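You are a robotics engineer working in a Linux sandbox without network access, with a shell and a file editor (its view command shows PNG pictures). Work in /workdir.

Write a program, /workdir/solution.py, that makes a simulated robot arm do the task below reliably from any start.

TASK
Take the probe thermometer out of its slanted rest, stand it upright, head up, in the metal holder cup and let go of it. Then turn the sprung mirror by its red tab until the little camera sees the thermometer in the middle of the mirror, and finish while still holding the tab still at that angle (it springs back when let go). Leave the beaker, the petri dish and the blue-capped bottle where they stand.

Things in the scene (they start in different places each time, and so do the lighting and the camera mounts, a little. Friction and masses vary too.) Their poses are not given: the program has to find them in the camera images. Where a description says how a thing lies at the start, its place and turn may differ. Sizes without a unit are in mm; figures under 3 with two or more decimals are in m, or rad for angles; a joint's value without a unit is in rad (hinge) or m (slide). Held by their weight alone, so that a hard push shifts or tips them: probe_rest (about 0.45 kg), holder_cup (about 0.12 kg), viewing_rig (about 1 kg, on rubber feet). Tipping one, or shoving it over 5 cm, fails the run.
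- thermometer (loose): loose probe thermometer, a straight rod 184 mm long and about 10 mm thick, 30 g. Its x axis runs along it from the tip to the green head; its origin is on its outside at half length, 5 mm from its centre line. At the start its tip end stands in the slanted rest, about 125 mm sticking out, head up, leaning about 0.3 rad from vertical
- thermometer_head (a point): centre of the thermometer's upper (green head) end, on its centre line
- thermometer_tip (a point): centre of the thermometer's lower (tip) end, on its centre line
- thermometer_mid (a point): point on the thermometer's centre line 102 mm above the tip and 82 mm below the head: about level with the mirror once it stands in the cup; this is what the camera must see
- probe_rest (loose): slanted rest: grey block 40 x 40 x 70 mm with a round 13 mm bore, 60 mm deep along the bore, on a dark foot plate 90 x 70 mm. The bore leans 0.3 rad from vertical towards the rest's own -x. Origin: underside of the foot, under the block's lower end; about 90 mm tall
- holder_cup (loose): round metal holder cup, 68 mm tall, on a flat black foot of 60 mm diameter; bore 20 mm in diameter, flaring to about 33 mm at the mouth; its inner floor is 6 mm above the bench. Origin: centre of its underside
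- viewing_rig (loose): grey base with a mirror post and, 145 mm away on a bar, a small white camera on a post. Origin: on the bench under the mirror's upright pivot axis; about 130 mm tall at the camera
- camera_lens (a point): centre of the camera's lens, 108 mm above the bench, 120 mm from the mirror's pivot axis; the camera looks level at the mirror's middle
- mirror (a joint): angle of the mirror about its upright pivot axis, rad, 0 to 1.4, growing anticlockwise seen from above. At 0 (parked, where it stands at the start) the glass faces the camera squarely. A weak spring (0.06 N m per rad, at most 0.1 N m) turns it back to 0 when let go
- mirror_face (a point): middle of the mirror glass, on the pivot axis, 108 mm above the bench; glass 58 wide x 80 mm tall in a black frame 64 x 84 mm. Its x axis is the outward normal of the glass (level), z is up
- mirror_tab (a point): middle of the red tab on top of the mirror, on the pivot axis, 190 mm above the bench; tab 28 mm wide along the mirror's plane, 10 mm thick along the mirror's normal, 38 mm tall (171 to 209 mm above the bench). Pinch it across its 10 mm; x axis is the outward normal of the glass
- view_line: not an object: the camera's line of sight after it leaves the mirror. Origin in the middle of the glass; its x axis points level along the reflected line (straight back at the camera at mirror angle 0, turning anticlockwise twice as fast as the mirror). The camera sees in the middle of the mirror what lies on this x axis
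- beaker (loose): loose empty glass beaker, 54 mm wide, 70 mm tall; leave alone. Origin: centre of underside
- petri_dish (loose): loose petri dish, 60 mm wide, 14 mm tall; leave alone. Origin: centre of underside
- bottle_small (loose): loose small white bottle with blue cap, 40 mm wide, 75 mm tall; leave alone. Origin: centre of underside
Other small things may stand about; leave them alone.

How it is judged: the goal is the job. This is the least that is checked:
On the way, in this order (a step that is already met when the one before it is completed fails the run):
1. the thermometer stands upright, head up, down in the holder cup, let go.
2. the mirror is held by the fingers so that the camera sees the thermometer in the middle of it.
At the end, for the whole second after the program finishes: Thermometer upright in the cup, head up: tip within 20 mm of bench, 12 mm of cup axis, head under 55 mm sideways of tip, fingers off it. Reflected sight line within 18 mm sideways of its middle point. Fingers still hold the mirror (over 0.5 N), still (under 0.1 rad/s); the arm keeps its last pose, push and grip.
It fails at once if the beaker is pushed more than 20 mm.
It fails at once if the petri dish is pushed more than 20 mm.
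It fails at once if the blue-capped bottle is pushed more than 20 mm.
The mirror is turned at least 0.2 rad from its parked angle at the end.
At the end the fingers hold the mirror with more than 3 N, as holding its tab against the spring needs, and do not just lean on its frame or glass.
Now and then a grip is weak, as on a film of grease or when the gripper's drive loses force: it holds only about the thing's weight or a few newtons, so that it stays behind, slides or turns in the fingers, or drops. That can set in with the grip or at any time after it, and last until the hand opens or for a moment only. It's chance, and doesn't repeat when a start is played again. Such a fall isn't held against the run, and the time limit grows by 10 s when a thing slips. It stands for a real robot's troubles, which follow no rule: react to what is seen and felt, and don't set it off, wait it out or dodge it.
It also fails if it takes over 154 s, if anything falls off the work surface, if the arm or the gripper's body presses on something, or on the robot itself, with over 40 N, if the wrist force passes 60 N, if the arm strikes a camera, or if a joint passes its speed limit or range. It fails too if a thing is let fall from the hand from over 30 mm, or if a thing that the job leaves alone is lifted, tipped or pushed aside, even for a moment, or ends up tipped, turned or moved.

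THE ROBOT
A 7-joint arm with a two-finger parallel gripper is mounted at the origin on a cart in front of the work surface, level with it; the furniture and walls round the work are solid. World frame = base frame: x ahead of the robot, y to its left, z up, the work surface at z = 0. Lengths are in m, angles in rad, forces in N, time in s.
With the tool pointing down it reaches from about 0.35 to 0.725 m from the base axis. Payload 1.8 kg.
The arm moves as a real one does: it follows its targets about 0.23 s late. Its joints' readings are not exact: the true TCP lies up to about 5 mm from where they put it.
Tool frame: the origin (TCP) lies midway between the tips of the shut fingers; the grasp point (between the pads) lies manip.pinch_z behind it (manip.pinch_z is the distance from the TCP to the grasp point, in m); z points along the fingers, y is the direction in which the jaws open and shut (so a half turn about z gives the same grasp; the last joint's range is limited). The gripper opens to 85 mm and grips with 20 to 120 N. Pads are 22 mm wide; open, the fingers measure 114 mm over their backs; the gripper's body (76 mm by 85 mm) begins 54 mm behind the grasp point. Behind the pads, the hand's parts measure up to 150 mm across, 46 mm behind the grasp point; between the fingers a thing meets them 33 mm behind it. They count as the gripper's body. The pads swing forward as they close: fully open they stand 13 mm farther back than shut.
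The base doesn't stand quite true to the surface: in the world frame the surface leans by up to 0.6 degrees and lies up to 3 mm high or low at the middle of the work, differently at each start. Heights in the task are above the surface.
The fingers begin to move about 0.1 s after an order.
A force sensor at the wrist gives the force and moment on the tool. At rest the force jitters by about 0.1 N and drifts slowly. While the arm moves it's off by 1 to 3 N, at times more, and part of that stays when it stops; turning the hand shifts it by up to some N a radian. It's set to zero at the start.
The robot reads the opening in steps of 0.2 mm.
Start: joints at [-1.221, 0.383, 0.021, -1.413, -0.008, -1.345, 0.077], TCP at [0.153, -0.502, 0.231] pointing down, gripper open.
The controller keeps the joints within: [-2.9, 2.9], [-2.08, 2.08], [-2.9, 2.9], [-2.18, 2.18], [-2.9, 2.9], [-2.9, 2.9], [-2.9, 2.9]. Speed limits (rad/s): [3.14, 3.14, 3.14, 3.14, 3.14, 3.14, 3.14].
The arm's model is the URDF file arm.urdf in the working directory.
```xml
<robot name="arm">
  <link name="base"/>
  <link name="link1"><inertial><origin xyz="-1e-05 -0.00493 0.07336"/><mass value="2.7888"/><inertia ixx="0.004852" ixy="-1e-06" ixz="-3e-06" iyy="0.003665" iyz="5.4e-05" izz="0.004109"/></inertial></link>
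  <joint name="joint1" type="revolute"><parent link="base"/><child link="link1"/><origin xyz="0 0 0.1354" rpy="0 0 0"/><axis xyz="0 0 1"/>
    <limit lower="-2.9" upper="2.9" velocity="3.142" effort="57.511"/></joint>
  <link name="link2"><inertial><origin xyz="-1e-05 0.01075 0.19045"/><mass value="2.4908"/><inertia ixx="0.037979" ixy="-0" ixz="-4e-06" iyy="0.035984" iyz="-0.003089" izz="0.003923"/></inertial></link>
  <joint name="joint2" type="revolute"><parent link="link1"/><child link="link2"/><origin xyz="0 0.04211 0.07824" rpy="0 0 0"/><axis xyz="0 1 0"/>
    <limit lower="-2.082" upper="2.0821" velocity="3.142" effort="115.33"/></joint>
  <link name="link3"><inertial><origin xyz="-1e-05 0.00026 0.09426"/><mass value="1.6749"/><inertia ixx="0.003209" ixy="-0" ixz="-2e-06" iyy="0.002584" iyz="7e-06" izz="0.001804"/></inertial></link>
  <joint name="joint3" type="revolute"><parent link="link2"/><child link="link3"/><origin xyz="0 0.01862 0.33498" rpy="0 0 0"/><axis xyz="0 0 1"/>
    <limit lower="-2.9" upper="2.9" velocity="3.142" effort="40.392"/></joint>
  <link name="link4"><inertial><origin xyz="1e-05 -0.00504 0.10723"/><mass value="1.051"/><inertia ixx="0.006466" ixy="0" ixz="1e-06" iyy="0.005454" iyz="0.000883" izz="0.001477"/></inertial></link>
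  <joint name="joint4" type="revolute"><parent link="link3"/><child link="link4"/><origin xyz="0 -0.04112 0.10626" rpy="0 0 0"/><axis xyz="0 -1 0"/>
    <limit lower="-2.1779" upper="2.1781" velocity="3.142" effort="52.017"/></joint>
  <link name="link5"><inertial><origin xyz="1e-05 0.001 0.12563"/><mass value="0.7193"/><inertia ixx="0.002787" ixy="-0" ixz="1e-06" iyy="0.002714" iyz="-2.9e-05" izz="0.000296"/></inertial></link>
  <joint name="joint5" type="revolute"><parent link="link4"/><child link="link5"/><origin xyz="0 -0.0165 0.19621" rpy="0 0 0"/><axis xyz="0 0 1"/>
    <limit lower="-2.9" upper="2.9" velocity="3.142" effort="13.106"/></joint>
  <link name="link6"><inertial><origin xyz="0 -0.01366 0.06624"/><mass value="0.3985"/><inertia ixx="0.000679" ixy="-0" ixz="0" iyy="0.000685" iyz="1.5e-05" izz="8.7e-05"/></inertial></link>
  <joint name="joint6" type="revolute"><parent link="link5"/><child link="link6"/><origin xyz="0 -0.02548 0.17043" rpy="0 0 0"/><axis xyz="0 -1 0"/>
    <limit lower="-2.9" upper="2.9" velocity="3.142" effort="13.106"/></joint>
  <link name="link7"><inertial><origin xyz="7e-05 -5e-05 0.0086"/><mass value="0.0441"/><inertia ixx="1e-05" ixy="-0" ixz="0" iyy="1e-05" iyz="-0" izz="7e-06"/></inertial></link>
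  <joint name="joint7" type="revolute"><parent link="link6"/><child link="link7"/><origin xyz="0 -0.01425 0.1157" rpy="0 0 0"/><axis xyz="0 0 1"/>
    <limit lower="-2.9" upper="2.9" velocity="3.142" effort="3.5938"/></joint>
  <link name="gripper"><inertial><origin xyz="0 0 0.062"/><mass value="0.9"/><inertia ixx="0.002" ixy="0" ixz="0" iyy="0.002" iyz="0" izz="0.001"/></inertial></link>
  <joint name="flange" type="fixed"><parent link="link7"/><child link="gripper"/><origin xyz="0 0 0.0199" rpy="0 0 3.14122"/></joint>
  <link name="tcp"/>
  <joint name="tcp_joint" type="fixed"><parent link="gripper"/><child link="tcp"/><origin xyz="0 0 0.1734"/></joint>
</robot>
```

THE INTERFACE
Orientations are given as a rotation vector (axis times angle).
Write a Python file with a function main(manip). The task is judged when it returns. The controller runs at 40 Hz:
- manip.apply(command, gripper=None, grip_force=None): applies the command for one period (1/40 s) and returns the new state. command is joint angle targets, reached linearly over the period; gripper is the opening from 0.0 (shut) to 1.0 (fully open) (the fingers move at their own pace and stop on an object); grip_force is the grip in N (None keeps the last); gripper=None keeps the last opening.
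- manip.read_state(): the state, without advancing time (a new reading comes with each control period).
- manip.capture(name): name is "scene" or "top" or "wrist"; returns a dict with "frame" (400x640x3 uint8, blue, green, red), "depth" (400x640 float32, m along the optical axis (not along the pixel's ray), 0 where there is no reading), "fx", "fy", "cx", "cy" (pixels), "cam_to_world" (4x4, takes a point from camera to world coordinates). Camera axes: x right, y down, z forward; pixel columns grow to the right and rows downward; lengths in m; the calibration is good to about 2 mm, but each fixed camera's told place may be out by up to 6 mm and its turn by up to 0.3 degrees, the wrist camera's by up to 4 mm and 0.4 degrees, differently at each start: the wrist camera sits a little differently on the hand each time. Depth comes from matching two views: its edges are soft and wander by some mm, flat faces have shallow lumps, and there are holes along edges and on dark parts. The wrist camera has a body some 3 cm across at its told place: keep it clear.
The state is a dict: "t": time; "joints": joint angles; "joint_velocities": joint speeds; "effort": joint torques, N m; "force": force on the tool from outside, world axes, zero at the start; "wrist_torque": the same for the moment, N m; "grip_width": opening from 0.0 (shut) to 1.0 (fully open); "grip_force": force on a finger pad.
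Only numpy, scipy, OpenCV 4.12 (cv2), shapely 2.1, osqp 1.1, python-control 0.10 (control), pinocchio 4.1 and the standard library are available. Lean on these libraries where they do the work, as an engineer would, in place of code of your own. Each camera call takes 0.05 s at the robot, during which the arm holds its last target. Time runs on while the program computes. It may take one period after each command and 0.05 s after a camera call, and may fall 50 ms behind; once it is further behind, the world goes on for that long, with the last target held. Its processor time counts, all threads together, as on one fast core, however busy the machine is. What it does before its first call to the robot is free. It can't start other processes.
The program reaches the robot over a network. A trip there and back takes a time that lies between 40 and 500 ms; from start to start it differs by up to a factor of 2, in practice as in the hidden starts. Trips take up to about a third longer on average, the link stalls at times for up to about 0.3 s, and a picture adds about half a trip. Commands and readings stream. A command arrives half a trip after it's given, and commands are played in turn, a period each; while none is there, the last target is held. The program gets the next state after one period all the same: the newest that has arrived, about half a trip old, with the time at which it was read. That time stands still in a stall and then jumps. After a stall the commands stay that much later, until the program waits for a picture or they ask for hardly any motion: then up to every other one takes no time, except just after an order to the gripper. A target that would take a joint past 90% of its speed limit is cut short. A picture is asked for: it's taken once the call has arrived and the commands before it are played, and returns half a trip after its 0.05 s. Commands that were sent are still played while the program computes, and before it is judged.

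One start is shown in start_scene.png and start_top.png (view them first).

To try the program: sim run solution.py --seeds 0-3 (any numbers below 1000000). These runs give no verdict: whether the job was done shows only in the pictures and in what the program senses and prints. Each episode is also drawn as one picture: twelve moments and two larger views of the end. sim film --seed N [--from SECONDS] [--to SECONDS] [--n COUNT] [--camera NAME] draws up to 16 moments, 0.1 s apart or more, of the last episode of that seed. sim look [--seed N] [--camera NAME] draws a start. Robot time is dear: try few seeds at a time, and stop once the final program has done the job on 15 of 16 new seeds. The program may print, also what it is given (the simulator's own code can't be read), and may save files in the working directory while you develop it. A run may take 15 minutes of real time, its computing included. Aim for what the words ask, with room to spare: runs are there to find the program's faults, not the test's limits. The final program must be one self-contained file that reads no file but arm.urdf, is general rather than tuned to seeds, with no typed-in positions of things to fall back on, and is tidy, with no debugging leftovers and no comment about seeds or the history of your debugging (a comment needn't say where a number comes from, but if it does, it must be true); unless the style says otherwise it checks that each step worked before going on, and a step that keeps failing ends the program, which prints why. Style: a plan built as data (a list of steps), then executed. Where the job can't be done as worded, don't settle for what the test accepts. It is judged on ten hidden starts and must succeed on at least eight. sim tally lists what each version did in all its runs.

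View /workdir/start_scene.png

View /workdir/start_top.png

```bash
cd /workdir; ls -la; sim --help; sim run --help; sim film --help; sim look --help; nproc; python3 -V; python3 -c "import matplotlib"
```

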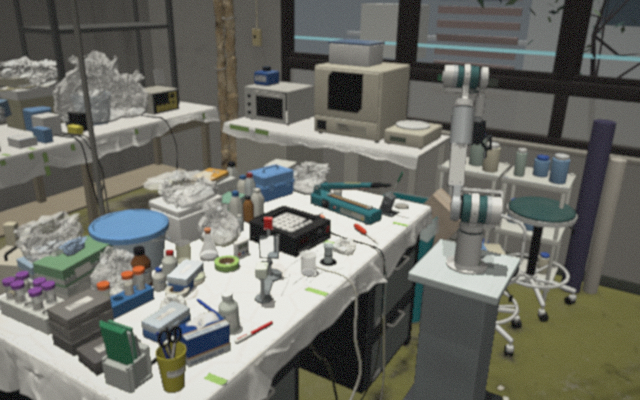

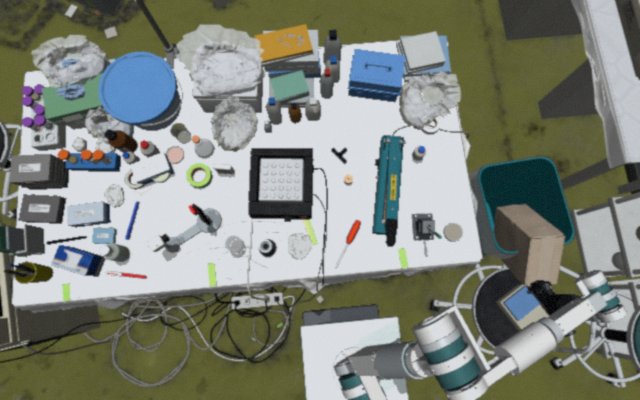

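```text
total 880
drwxr-xr-x  3 agent agent   4096 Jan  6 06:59 .
drwxr-xr-x 23 root  root    4096 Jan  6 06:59 ..
-rw-r--r--  1 agent agent   3451 Jan  1  1970 arm.urdf
drwxr-xr-x  2 agent agent   4096 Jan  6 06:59 pics
-rw-r--r--  1 agent agent 455358 Jan  1  1970 start_scene.png
-rw-r--r--  1 agent agent 424294 Jan  1  1970 start_top.png
usage: sim [-h] {run,look,film,tally} ...

positional arguments:
  {run,look,film,tally}

options:
  -h, --help            show this help message and exit
usage: sim run [-h] [--seeds SEEDS] [--film] program

positional arguments:
  program

options:
  -h, --help     show this help message and exit
  --seeds SEEDS
  --film
usage: sim film [-h] [--seed SEED] [--from START] [--to STOP] [--n N]
                [--camera CAMERA]

options:
  -h, --help       show this help message and exit
  --seed SEED
  --from START
  --to STOP
  --n N
  --camera CAMERA
usage: sim look [-h] [--seed SEED] [--camera CAMERA]

options:
  -h, --help       show this help message and exit
  --seed SEED
  --camera CAMERA
4
Python 3.13.15
```

```bash
cd /workdir; for s in 1 2 3; do sim look --seed $s --camera top; done; sim look --seed 1 --camera wrist; sim look --seed 1; ls pics; python3 -c "
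import cv2
a=cv2.imread('start_top.png');print(a.shape)
cv2.imwrite('/tmp/a.png',cv2.resize(a[120:300,120:500],None,fx=4,fy=4,interpolation=cv2.INTER_CUBIC))"
```

View /tmp/a.png

```text
picture: /workdir/pics/look_1.png
picture: /workdir/pics/look_2.png
picture: /workdir/pics/look_3.png
picture: /workdir/pics/look_4.png
picture: /workdir/pics/look_5.png
look_1.png
look_2.png
look_3.png
look_4.png
look_5.png
(400, 640, 3)
```

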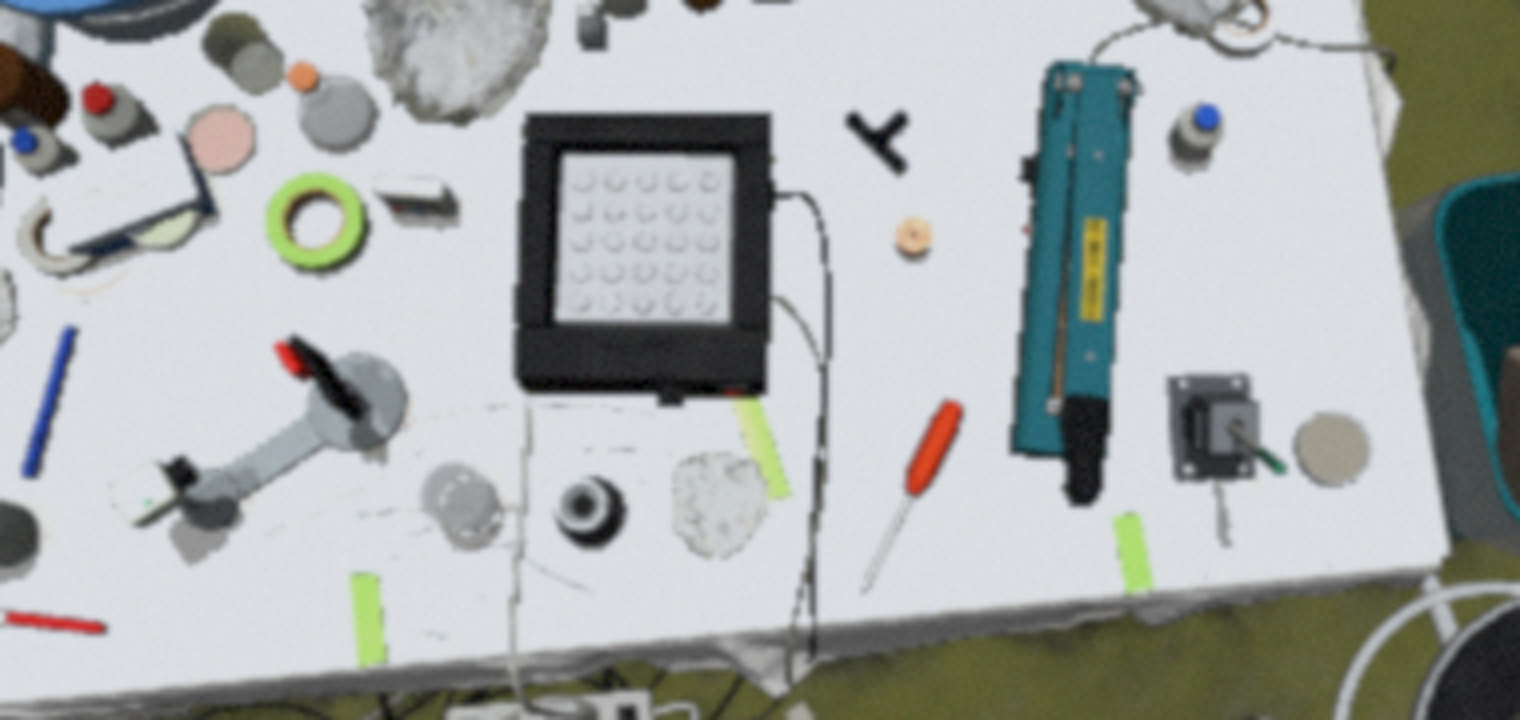

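```bash
cd /workdir; python3 -c "
import cv2,numpy as np
im=[cv2.imread(f'pics/look_{i}.png') for i in range(1,6)];print([i.shape for i in im])
im=[cv2.resize(i,(640,400)) for i in im]
cv2.imwrite('/tmp/a.png',np.vstack([np.hstack(im[:2]),np.hstack(im[2:4]),np.hstack([im[4],im[4]*0])]))"
```

View /tmp/a.png

```text
[(400, 640, 3), (400, 640, 3), (400, 640, 3), (400, 640, 3), (400, 640, 3)]
```

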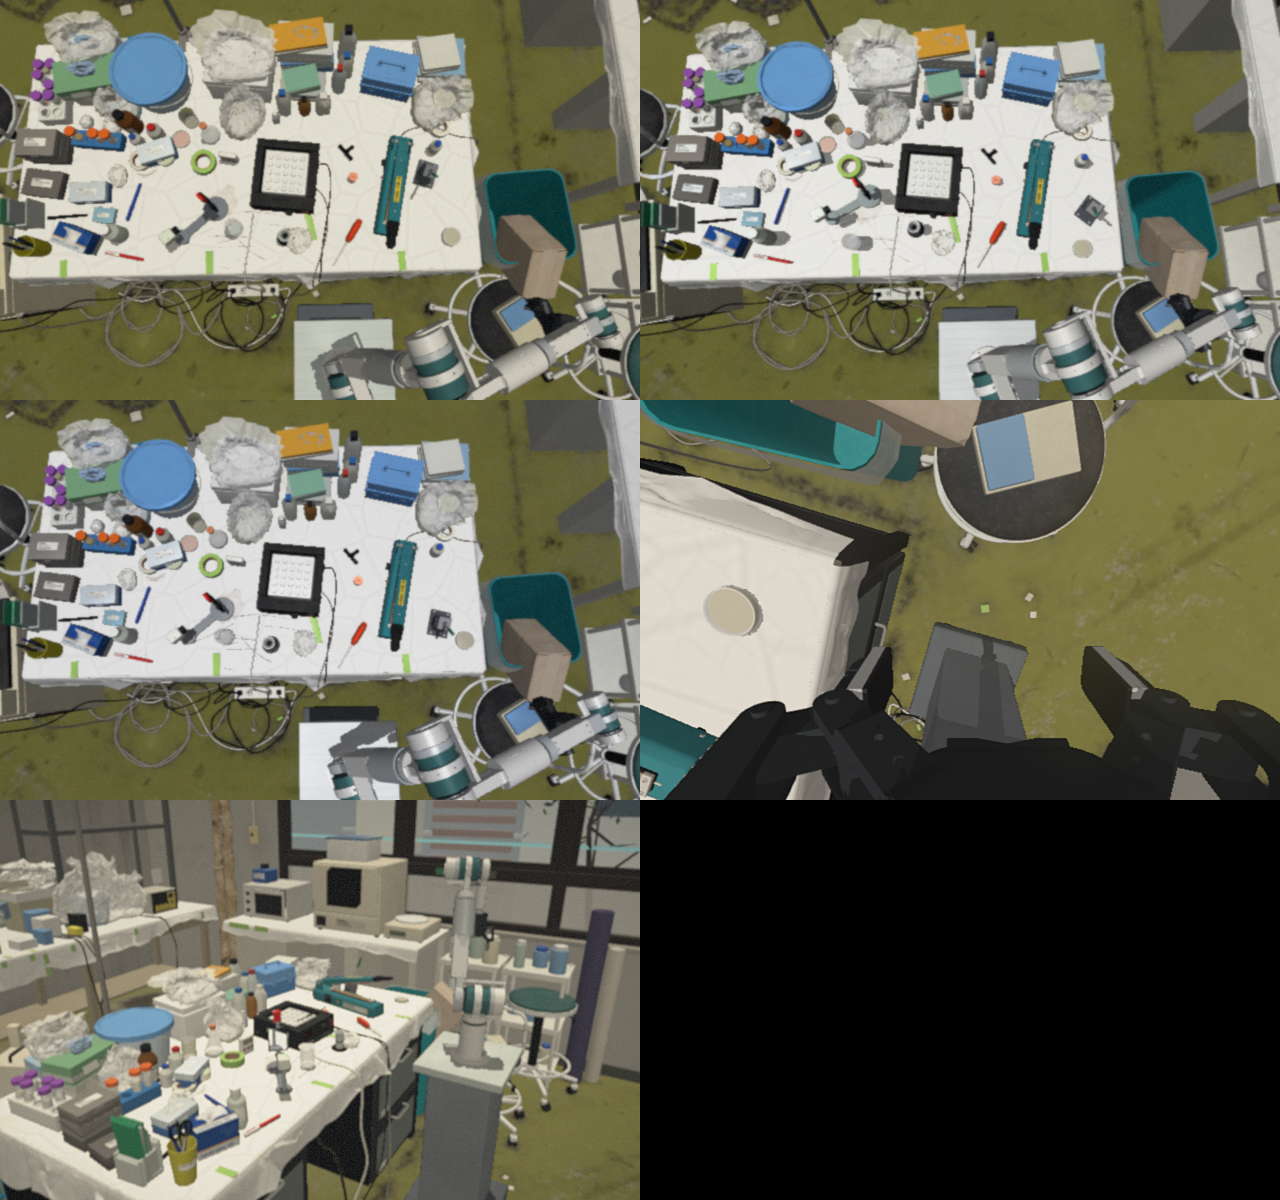

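```bash
cd /workdir; mkdir -p dev data; cat > dev/grab.py <<'E'
import numpy as np, pickle, time, os
def main(manip):
    s=manip.read_state(); print(s, manip.pinch_z, [a for a in dir(manip) if a[0]!='_'])
    d={}
    for n in ['top','scene','wrist']:
        d[n]=manip.capture(n); print(n, manip.read_state()['t'])
    d['s']=s
    k=len([f for f in os.listdir('data') if f.startswith('g')])
    pickle.dump(d,open(f'data/g{k}_{os.getpid()}_{int(time.time()*1000)%100000}.pkl','wb'))
E
time sim run dev/grab.py --seeds 0-5; ls data
```

```text
seed 0: ran (3.63 s)
  peaks (forces smoothed over 0.04 s; joint_speed as a share of its limit): {'wrist_N': 0.04, 'joint_speed': 0.0}
  printed:
    {'t': 0.0, 'joints': array([-1.22019882e+00,  3.83322302e-01,  2.58526032e-02, -1.41733412e+00,
           -1.11527825e-03, -1.34248969e+00,  7.17376607e-02]), 'joint_velocities': array([-0.00187023, -0.00083819, -0.00143623,  0.00050602,  0.00073448,
            0.00330635,  0.00028711]), 'effort': array([ -0.37359196, -22.28455105,  -0.94024179,   7.39849764,
            -0.44596723,  -0.03269599,   0.04615017]), 'force': array([0., 0., 0.]), 'wrist_torque': array([-0.00446669, -0.00288922, -0.00671861]), 'grip_force': 0.0, 'grip_width': 1.0008196721311475} 0.0187 ['Unreachable', 'apply', 'capture', 'pinch_z', 'read_state']
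    top 0.525
    scene 1.325
    wrist 2.0917
seed 1: ran (2.88 s)
  peaks (forces smoothed over 0.04 s; joint_speed as a share of its limit): {'wrist_N': 0.45, 'joint_speed': 0.01}
  printed:
    {'t': 0.0, 'joints': array([-1.22313769,  0.38339792,  0.02587649, -1.41725059, -0.00240215,
           -1.34245225,  0.07513957]), 'joint_velocities': array([-0.00116571, -0.00184406,  0.00268989,  0.0044121 , -0.00853686,
            0.00842554,  0.00103312]), 'effort': array([ -0.07466992, -22.55395851,  -0.64193463,   7.40665448,
            -0.39465444,  -0.0551156 ,   0.04532943]), 'force': array([0., 0., 0.]), 'wrist_torque': array([ 0.00662999, -0.01516911,  0.00448793]), 'grip_force': 0.0, 'grip_width': 1.0008196721311475} 0.0187 ['Unreachable', 'apply', 'capture', 'pinch_z', 'read_state']
    top 0.3667
    scene 0.9
    wrist 1.425
seed 2: ran (3.52 s)
  peaks (forces smoothed over 0.04 s; joint_speed as a share of its limit): {'wrist_N': 0.3, 'joint_speed': 0.01}
  printed:
    {'t': 0.0, 'joints': array([-1.21789369e+00,  3.83315050e-01,  2.59274039e-02, -1.41367025e+00,
           -6.25940682e-04, -1.34432536e+00,  7.45897007e-02]), 'joint_velocities': array([-0.0025045 ,  0.00018787, -0.0007307 ,  0.00106122,  0.03251594,
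           -0.00147589,  0.00043305]), 'effort': array([-4.23820866e-01, -2.22432638e+01, -1.00660779e+00,  1.06475380e+01,
           -4.07506287e-01, -8.46006775e-03, -7.97840884e-03]), 'force': array([0., 0., 0.]), 'wrist_torque': array([ 0.00166974,  0.00871114, -0.00474441]), 'grip_force': 0.0, 'grip_width': 1.0008196721311475} 0.0187 ['Unreachable', 'apply', 'capture', 'pinch_z', 'read_state']
    top 0.4917
    scene 1.25
    wrist 1.9833
seed 3: ran (3.13 s)
  peaks (forces smoothed over 0.04 s; joint_speed as a share of its limit): {'wrist_N': 0.42, 'joint_speed': 0.02}
  printed:
    {'t': 0.0, 'joints': array([-1.21795537,  0.38328561,  0.025755  , -1.41372804,  0.00374392,
           -1.3423027 ,  0.07917466]), 'joint_velocities': array([-0.00446317,  0.00139986, -0.00311679, -0.00391688, -0.00688224,
           -0.0024164 ,  0.00010232]), 'effort': array([ -0.4562737 , -22.45125988,  -1.02423626,  10.68455552,
            -0.39271045,   0.02897324,   0.05579593]), 'force': array([0., 0., 0.]), 'wrist_torque': array([-0.00441255, -0.00613423, -0.00938031]), 'grip_force': 0.0, 'grip_width': 1.0008196721311475} 0.0187 ['Unreachable', 'apply', 'capture', 'pinch_z', 'read_state']
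    top 0.425
    scene 1.0333
    wrist 1.65
seed 4: ran (3.56 s)
  peaks (forces smoothed over 0.04 s; joint_speed as a share of its limit): {'wrist_N': 0.17, 'joint_speed': 0.01}
  printed:
    {'t': 0.0, 'joints': array([-1.22311624e+00,  3.83400652e-01,  2.58544092e-02, -1.41726596e+00,
           -1.25897861e-03, -1.34295389e+00,  7.43717112e-02]), 'joint_velocities': array([-3.27716095e-03, -1.59921480e-03, -3.36200440e-03, -5.61104271e-04,
           -6.81393414e-03, -2.54282314e-03,  1.07445796e-05]), 'effort': array([ 1.81460686e-02, -2.26159852e+01, -7.29558831e-01,  7.34071421e+00,
           -4.28121796e-01, -1.12977474e-02, -2.00972623e-02]), 'force': array([0., 0., 0.]), 'wrist_torque': array([ 0.01742315, -0.01251404,  0.01871047]), 'grip_force': 0.0, 'grip_width': 1.0008196721311475} 0.0187 ['Unreachable', 'apply', 'capture', 'pinch_z', 'read_state']
    top 0.5083
    scene 1.2667
    wrist 2.0333
seed 5: ran (3.0 s)
  peaks (forces smoothed over 0.04 s; joint_speed as a share of its limit): {'wrist_N': 0.62, 'joint_speed': 0.02}
  printed:
    {'t': 0.0, 'joints': array([-1.21820759e+00,  3.89164407e-01,  2.58740090e-02, -1.41735362e+00,
           -1.26287339e-03, -1.34342544e+00,  7.44455185e-02]), 'joint_velocities': array([ 8.51629075e-03, -7.46927565e-03, -5.58230700e-03, -9.15472346e-04,
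           -6.73907213e-02,  6.54799011e-05, -8.57376578e-04]), 'effort': array([-3.04765494e-01, -1.74261302e+01, -9.42562434e-01,  7.27060096e+00,
           -3.84913536e-01, -1.56132079e-02,  6.65207530e-02]), 'force': array([0., 0., 0.]), 'wrist_torque': array([-0.00147246,  0.0039413 ,  0.00631795]), 'grip_force': 0.0, 'grip_width': 1.0008196721311475} 0.0187 ['Unreachable', 'apply', 'capture', 'pinch_z', 'read_state']
    top 0.3917
    scene 0.9583
    wrist 1.525
6 run
g0_1042_81982.pkl
g1_1045_82428.pkl
g2_1044_83317.pkl
g3_1047_85421.pkl
g4_1077_463.pkl
g5_1074_1371.pkl

real	0m36.458s
user	0m0.043s
sys	0m0.019s
```

```bash
cd /workdir; cat > dev/v.py <<'E'
import numpy as np, pickle, glob, cv2, pinocchio as pin
np.set_printoptions(precision=4,suppress=True,linewidth=150)
m=pin.buildModelFromUrdf('arm.urdf');dd=m.createData();fid=m.getFrameId('tcp')
def fk(q):
    pin.framesForwardKinematics(m,dd,q);return dd.oMf[fid].homogeneous.copy()
def cloud(c):
    v,u=np.mgrid[:400,:640];z=c['depth']
    P=np.dstack([(u-c['cx'])/c['fx']*z,(v-c['cy'])/c['fy']*z,z]);T=np.array(c['cam_to_world'])
    return P@T[:3,:3].T+T[:3,3]
def hm(c,lo=-.02,hi=.22):
    h=cv2.applyColorMap(np.uint8(np.clip((cloud(c)[...,2]-lo)/(hi-lo),0,1)*255),cv2.COLORMAP_TURBO);h[c['depth']==0]=0;return h
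if __name__=='__main__':
  rows=[]
  for i,f in enumerate(sorted(glob.glob('data/g*'))):
    d=pickle.load(open(f,'rb'))
    if i<2:
      for n in ['top','scene','wrist']:
        c=d[n];print(n,[c[k] for k in ['fx','fy','cx','cy']],list(c));print(c['cam_to_world'])
      print(fk(d['s']['joints']))
    print(np.linalg.inv(fk(d['s']['joints']))@d['wrist']['cam_to_world'])
    c=d['top'];rows.append(np.hstack([cv2.resize(x[130:290,130:490],None,fx=2.5,fy=2.5,interpolation=cv2.INTER_NEAREST) for x in (c['frame'],hm(c))]))
  cv2.imwrite('/tmp/a.png',np.vstack(rows[:3]));cv2.imwrite('/tmp/b.png',np.vstack(rows[3:]))
E
python3 dev/v.py
```

View /tmp/a.png

View /tmp/b.png

```text
top [422.987050945339, 422.987050945339, 320.66913506449407, 200.45485990423583] ['frame', 'depth', 'fx', 'fy', 'cx', 'cy', 'cam_to_world']
[[-0.019  -0.9835  0.1801  0.2799]
 [-0.9998  0.0179 -0.0072  0.0814]
 [ 0.0039 -0.1802 -0.9836  1.4199]
 [ 0.      0.      0.      1.    ]]
scene [535.619533781835, 535.619533781835, 320.6877751481678, 198.92790492633597] ['frame', 'depth', 'fx', 'fy', 'cx', 'cy', 'cam_to_world']
[[-0.8591 -0.1898  0.4752 -0.4036]
 [-0.5117  0.3132 -0.8     1.7138]
 [ 0.0029 -0.9305 -0.3662  0.8672]
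 [ 0.      0.      0.      1.    ]]
wrist [313.97840919585235, 313.97840919585235, 320.9792494559612, 195.3354775199767] ['frame', 'depth', 'fx', 'fy', 'cx', 'cy', 'cam_to_world']
[[-0.9556 -0.2865 -0.0684  0.1869]
 [-0.2944  0.922   0.2514 -0.559 ]
 [-0.009   0.2604 -0.9655  0.3729]
 [ 0.      0.      0.      1.    ]]
[[ 0.2931 -0.9561  0.0063  0.155 ]
 [-0.9561 -0.2931  0.004  -0.501 ]
 [-0.0019 -0.0072 -1.      0.2295]
 [ 0.      0.      0.      1.    ]]
[[ 0.0014 -0.966  -0.2585  0.0646]
 [ 1.      0.0018 -0.0013 -0.0145]
 [ 0.0018 -0.2585  0.966  -0.1434]
 [ 0.      0.      0.      1.    ]]
top [422.987050945339, 422.987050945339, 320.66913506449407, 200.45485990423583] ['frame', 'depth', 'fx', 'fy', 'cx', 'cy', 'cam_to_world']
[[-0.0122 -0.9787  0.2048  0.2553]
 [-0.9999  0.0136  0.0056  0.0686]
 [-0.0083 -0.2047 -0.9788  1.4365]
 [ 0.      0.      0.      1.    ]]
scene [535.619533781835, 535.619533781835, 320.6877751481678, 198.92790492633597] ['frame', 'depth', 'fx', 'fy', 'cx', 'cy', 'cam_to_world']
[[-0.8569 -0.192   0.4784 -0.4306]
 [-0.5153  0.2986 -0.8033  1.7039]
 [ 0.0114 -0.9349 -0.3548  0.8633]
 [ 0.      0.      0.      1.    ]]
wrist [313.97840919585235, 313.97840919585235, 320.9792494559612, 195.3354775199767] ['frame', 'depth', 'fx', 'fy', 'cx', 'cy', 'cam_to_world']
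[[-0.9556 -0.2882 -0.0621  0.1908]
 [-0.2945  0.9223  0.2504 -0.5587]
 [-0.0149  0.2576 -0.9661  0.3741]
 [ 0.      0.      0.      1.    ]]
[[ 0.2927 -0.9561  0.0132  0.1598]
 [-0.9562 -0.2927  0.0027 -0.5008]
 [ 0.0013 -0.0134 -0.9999  0.2306]
 [ 0.      0.      0.      1.    ]]
[[ 0.0018 -0.9659 -0.2589  0.0647]
 [ 1.      0.0021 -0.0009 -0.0147]
 [ 0.0015 -0.2589  0.9659 -0.1432]
 [ 0.      0.      0.      1.    ]]
[[ 0.0017 -0.9659 -0.2588  0.0647]
 [ 1.      0.0016  0.0006 -0.0141]
 [-0.0002 -0.2588  0.9659 -0.1433]
 [ 0.      0.      0.      1.    ]]
[[ 0.0017 -0.9659 -0.2588  0.0647]
 [ 1.      0.0018 -0.     -0.0143]
 [ 0.0005 -0.2588  0.9659 -0.1433]
 [ 0.      0.      0.      1.    ]]
[[ 0.0018 -0.9662 -0.2578  0.0648]
 [ 1.      0.0019 -0.0001 -0.0144]
 [ 0.0006 -0.2578  0.9662 -0.1434]
 [ 0.      0.      0.      1.    ]]
[[ 0.0018 -0.966  -0.2585  0.0647]
 [ 1.      0.0019 -0.0002 -0.0144]
 [ 0.0006 -0.2585  0.966  -0.1433]
 [ 0.      0.      0.      1.    ]]
```

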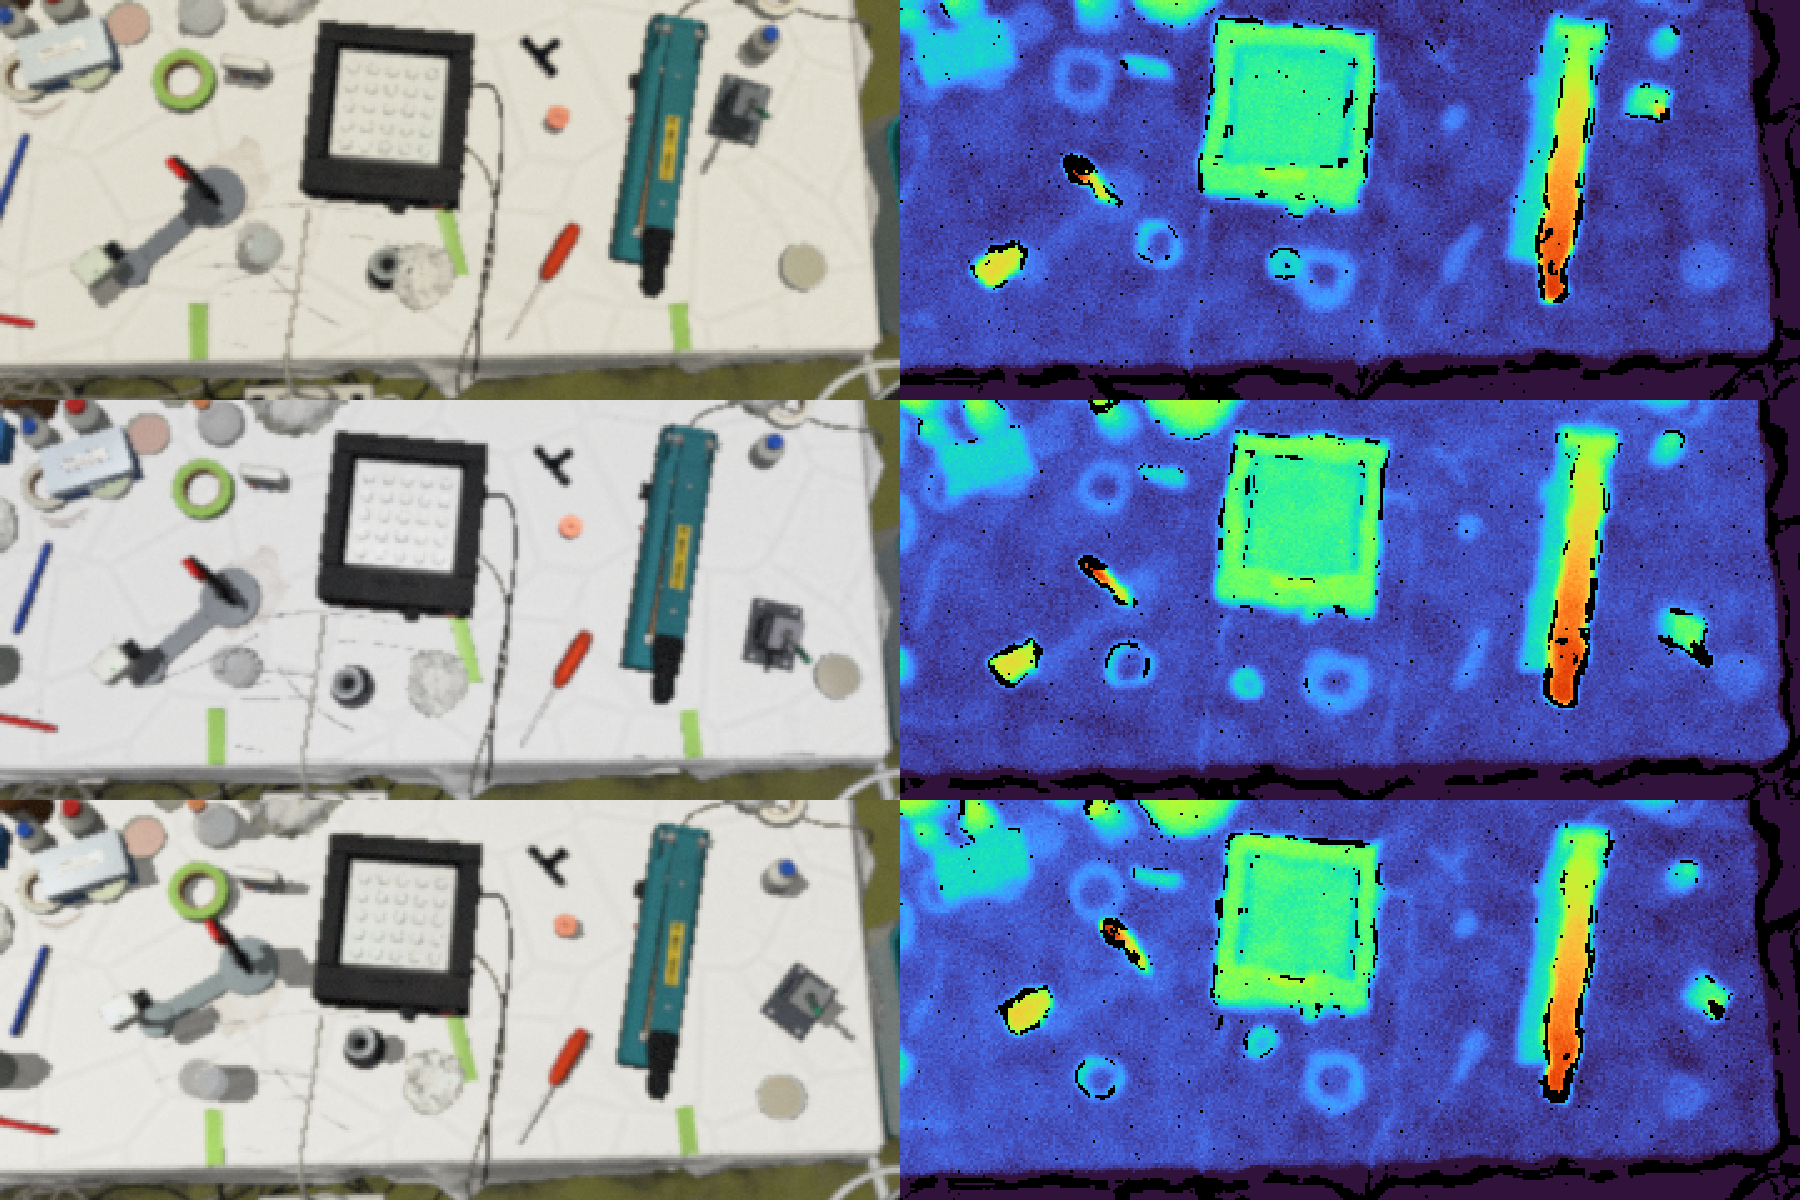

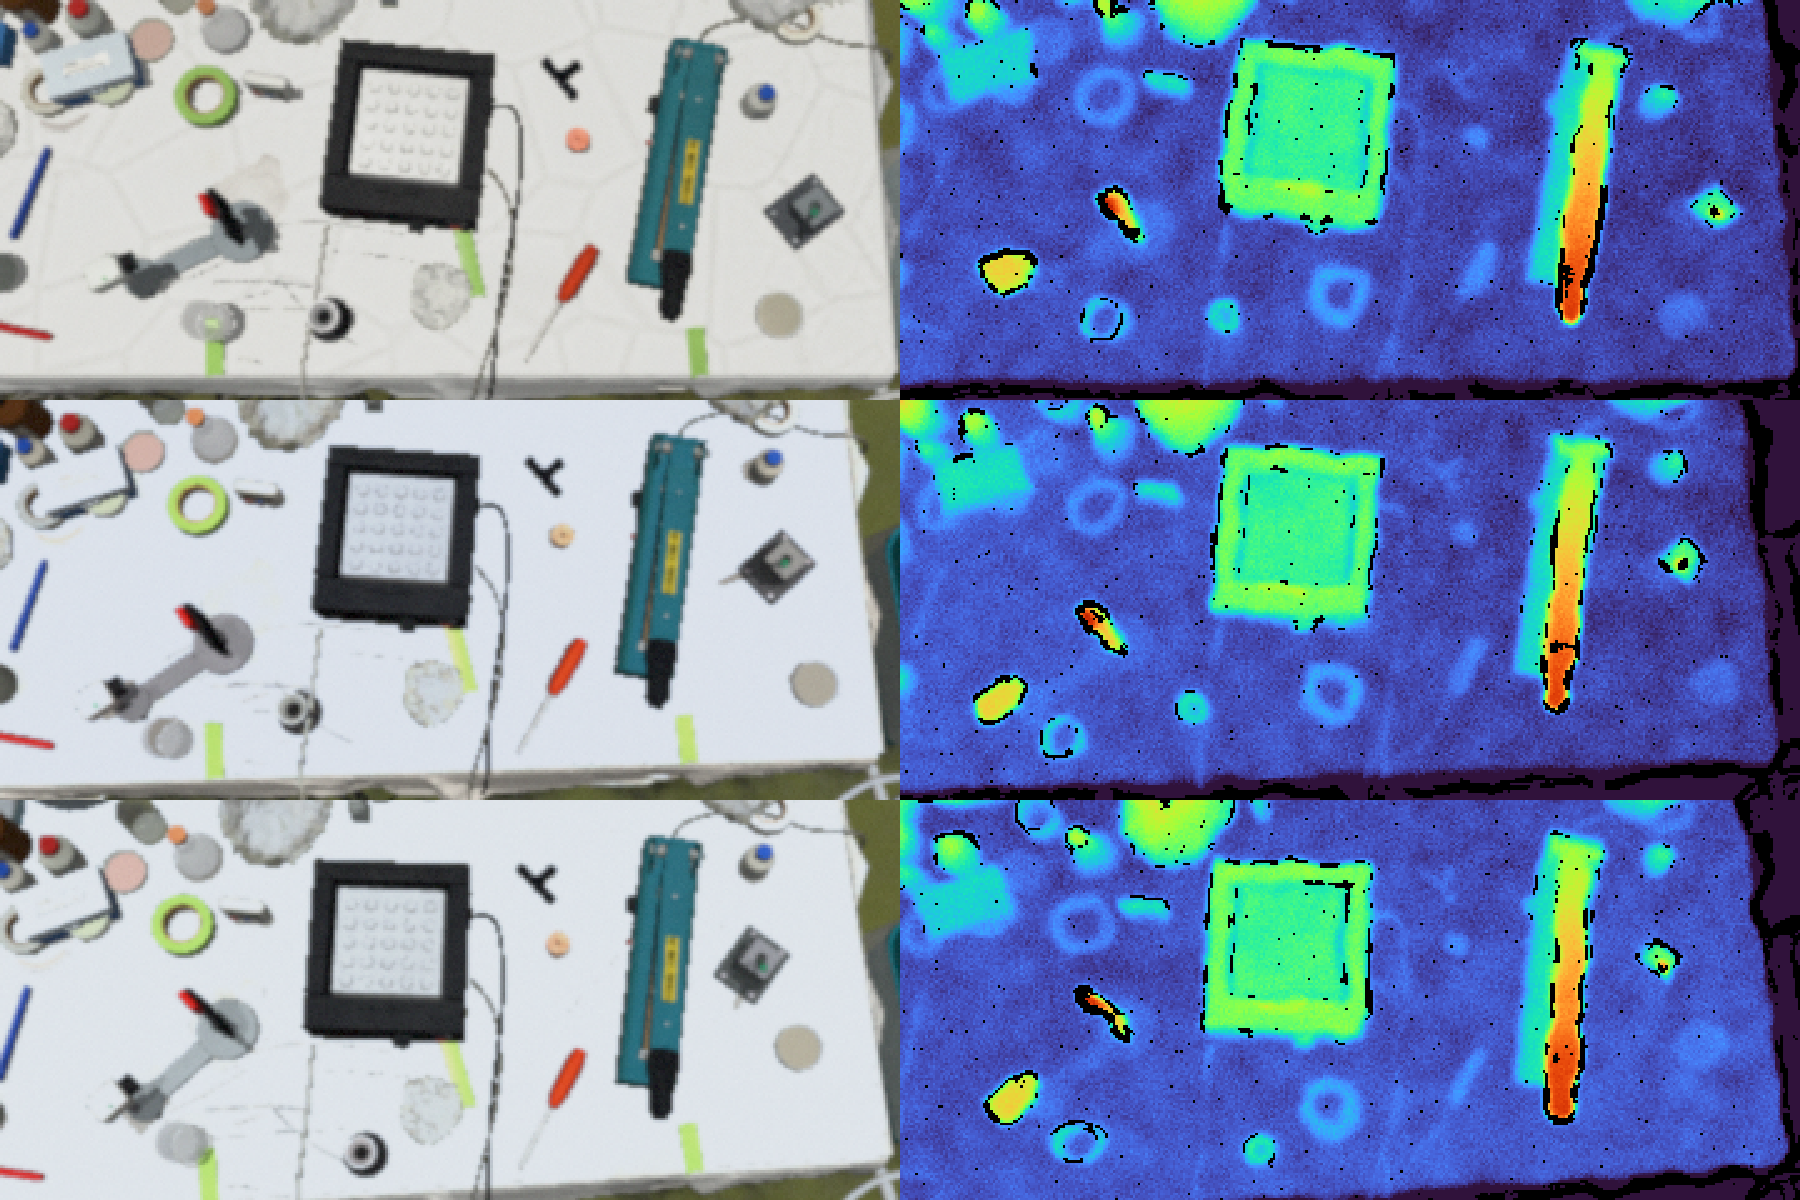

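```bash
cd /workdir; cat > dev/c.py <<'E'
import sys; sys.path.insert(0,'dev')
from v import *
from scipy import ndimage as ni
for f in sorted(glob.glob('data/g*'))[:6]:
    c=pickle.load(open(f,'rb'))['top'];P=cloud(c);ok=c['depth']>0
    r=np.hypot(P[...,0],P[...,1]);hsv=cv2.cvtColor(c['frame'],cv2.COLOR_BGR2HSV).astype(int)
    b=ok&(abs(P[...,2])<.012)&(r<.8)&(r>.3)
    A=np.c_[P[b][:,:2],np.ones(b.sum())];co=np.linalg.lstsq(A,P[b][:,2],rcond=None)[0]
    white=np.median(hsv[...,2][b]);print(f,co,white)
    H=P[...,2]-P[...,:2]@co[:2]-co[2]
    lab,n=ni.label(ok&(H>.04)&(r<.8)&(r>.28),np.ones((3,3)))
    for i in range(1,n+1):
        k=lab==i
        if k.sum()<12 or k.sum()>600: continue
        p=P[k];cen=np.median(p,0)
        ring=ni.binary_dilation(k,iterations=4)
        h,s,v=hsv[ring].T
        print(' ',cen,k.sum(),'h90 %.3f dark %.2f vdark %.2f red %d green %d blue %d'%(np.percentile(H[k],90),(v<.5*white).mean(),(v<.3*white).mean(),(((h<8)|(h>172))&(s>150)&(v>80)).sum(),((h>55)&(h<90)&(s>80)).sum(),((h>100)&(h<125)&(s>120)).sum()))
E
python3 dev/c.py
```

```text
data/g0_1042_81982.pkl [-0.0045  0.0029 -0.0008] 223.0
  [ 0.7108 -0.3191  0.0477] 64 h90 0.065 dark 0.23 vdark 0.00 red 0 green 0 blue 23
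  [0.686  0.3741 0.0481] 67 h90 0.057 dark 0.30 vdark 0.00 red 0 green 0 blue 0
  [ 0.6226 -0.2836  0.0727] 178 h90 0.102 dark 0.58 vdark 0.23 red 0 green 5 blue 0
  [0.5158 0.426  0.0932] 93 h90 0.148 dark 0.60 vdark 0.29 red 28 green 1 blue 0
  [0.4675 0.3757 0.0433] 35 h90 0.051 dark 0.00 vdark 0.00 red 0 green 0 blue 0
  [0.415  0.5427 0.1158] 217 h90 0.126 dark 0.27 vdark 0.09 red 0 green 0 blue 0
  [0.4192 0.1931 0.0496] 105 h90 0.056 dark 0.23 vdark 0.12 red 0 green 0 blue 0
  [ 0.1936 -0.4748  0.2683] 59 h90 0.297 dark 0.71 vdark 0.58 red 0 green 4 blue 2
data/g1_1045_82428.pkl [ 0.0081 -0.0005 -0.0046] 223.0
  [ 0.7177 -0.3196  0.0576] 82 h90 0.069 dark 0.15 vdark 0.00 red 0 green 0 blue 22
  [0.6917 0.3629 0.0516] 62 h90 0.056 dark 0.19 vdark 0.00 red 0 green 0 blue 0
  [0.5254 0.4128 0.1136] 94 h90 0.172 dark 0.50 vdark 0.32 red 23 green 1 blue 0
  [ 0.4681 -0.3185  0.0759] 186 h90 0.086 dark 0.54 vdark 0.15 red 0 green 0 blue 0
  [0.4282 0.5344 0.1131] 175 h90 0.125 dark 0.25 vdark 0.12 red 0 green 0 blue 0
  [0.4386 0.4295 0.0441] 33 h90 0.051 dark 0.00 vdark 0.00 red 0 green 0 blue 0
  [0.4058 0.2511 0.0485] 94 h90 0.056 dark 0.34 vdark 0.14 red 0 green 0 blue 0
  [ 0.0957 -0.5151  0.3537] 27 h90 0.398 dark 0.63 vdark 0.19 red 0 green 0 blue 0
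  [-0.0013 -0.3611  0.2839] 31 h90 0.463 dark 0.47 vdark 0.00 red 0 green 0 blue 0
data/g2_1044_83317.pkl [ 0.0064  0.0088 -0.0046] 227.0
  [ 0.6816 -0.344   0.0523] 85 h90 0.069 dark 0.12 vdark 0.00 red 0 green 0 blue 21
  [0.6947 0.3677 0.0534] 46 h90 0.059 dark 0.29 vdark 0.02 red 0 green 0 blue 0
  [0.5849 0.3948 0.1025] 92 h90 0.142 dark 0.43 vdark 0.23 red 19 green 1 blue 1
  [ 0.5107 -0.3555  0.0665] 156 h90 0.086 dark 0.56 vdark 0.03 red 0 green 11 blue 0
  [0.5041 0.5238 0.1195] 207 h90 0.126 dark 0.19 vdark 0.06 red 0 green 0 blue 0
  [0.468  0.2357 0.0494] 88 h90 0.055 dark 0.35 vdark 0.17 red 0 green 0 blue 0
  [0.4326 0.4708 0.0499] 35 h90 0.054 dark 0.00 vdark 0.00 red 0 green 0 blue 0
  [ 0.1007 -0.5145  0.3379] 24 h90 0.366 dark 0.68 vdark 0.31 red 0 green 0 blue 0
data/g3_1047_85421.pkl [ 0.0001  0.0058 -0.002 ] 220.0
  [0.6966 0.3655 0.0518] 63 h90 0.058 dark 0.23 vdark 0.00 red 0 green 0 blue 0
  [ 0.6732 -0.2914  0.0487] 101 h90 0.068 dark 0.04 vdark 0.00 red 0 green 0 blue 23
  [ 0.52   -0.3488  0.0676] 162 h90 0.090 dark 0.50 vdark 0.11 red 0 green 8 blue 0
  [0.5075 0.4049 0.1263] 124 h90 0.176 dark 0.51 vdark 0.30 red 31 green 3 blue 2
  [0.4339 0.5459 0.1237] 217 h90 0.129 dark 0.19 vdark 0.07 red 0 green 0 blue 0
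  [0.3854 0.4647 0.0461] 35 h90 0.049 dark 0.00 vdark 0.00 red 0 green 0 blue 0
  [0.3842 0.2893 0.0501] 109 h90 0.057 dark 0.32 vdark 0.19 red 0 green 0 blue 0
data/g4_1077_463.pkl [ 0.001   0.0078 -0.0014] 234.0
  [ 0.697  -0.3349  0.0529] 90 h90 0.070 dark 0.17 vdark 0.03 red 0 green 0 blue 23
  [0.689  0.3658 0.054 ] 72 h90 0.058 dark 0.23 vdark 0.02 red 0 green 0 blue 0
  [ 0.5619 -0.3338  0.0711] 143 h90 0.092 dark 0.48 vdark 0.22 red 0 green 6 blue 0
  [0.4867 0.4198 0.1238] 122 h90 0.178 dark 0.44 vdark 0.30 red 27 green 2 blue 1
  [0.4023 0.5546 0.1206] 216 h90 0.126 dark 0.21 vdark 0.10 red 0 green 0 blue 0
  [0.3917 0.3235 0.0517] 106 h90 0.058 dark 0.26 vdark 0.10 red 0 green 0 blue 0
  [0.3611 0.5123 0.0492] 39 h90 0.052 dark 0.00 vdark 0.00 red 0 green 0 blue 0
  [ 0.1842 -0.4895  0.2865] 20 h90 0.302 dark 0.84 vdark 0.79 red 0 green 1 blue 33
  [ 0.092  -0.5093  0.3374] 25 h90 0.364 dark 0.79 vdark 0.30 red 0 green 2 blue 0
data/g5_1074_1371.pkl [-0.0059 -0.001   0.0056] 233.0
  [ 0.7043 -0.3228  0.0568] 86 h90 0.068 dark 0.14 vdark 0.00 red 0 green 0 blue 24
  [0.6872 0.3697 0.0534] 82 h90 0.058 dark 0.19 vdark 0.00 red 0 green 0 blue 0
  [ 0.5616 -0.2994  0.0757] 103 h90 0.097 dark 0.42 vdark 0.11 red 0 green 6 blue 0
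  [0.5346 0.4002 0.1304] 68 h90 0.180 dark 0.41 vdark 0.25 red 30 green 1 blue 1
  [0.4365 0.5231 0.1196] 252 h90 0.127 dark 0.19 vdark 0.06 red 0 green 0 blue 0
  [0.3882 0.4874 0.051 ] 47 h90 0.054 dark 0.00 vdark 0.00 red 0 green 0 blue 0
  [0.3561 0.2333 0.056 ] 101 h90 0.062 dark 0.24 vdark 0.12 red 0 green 0 blue 0
```

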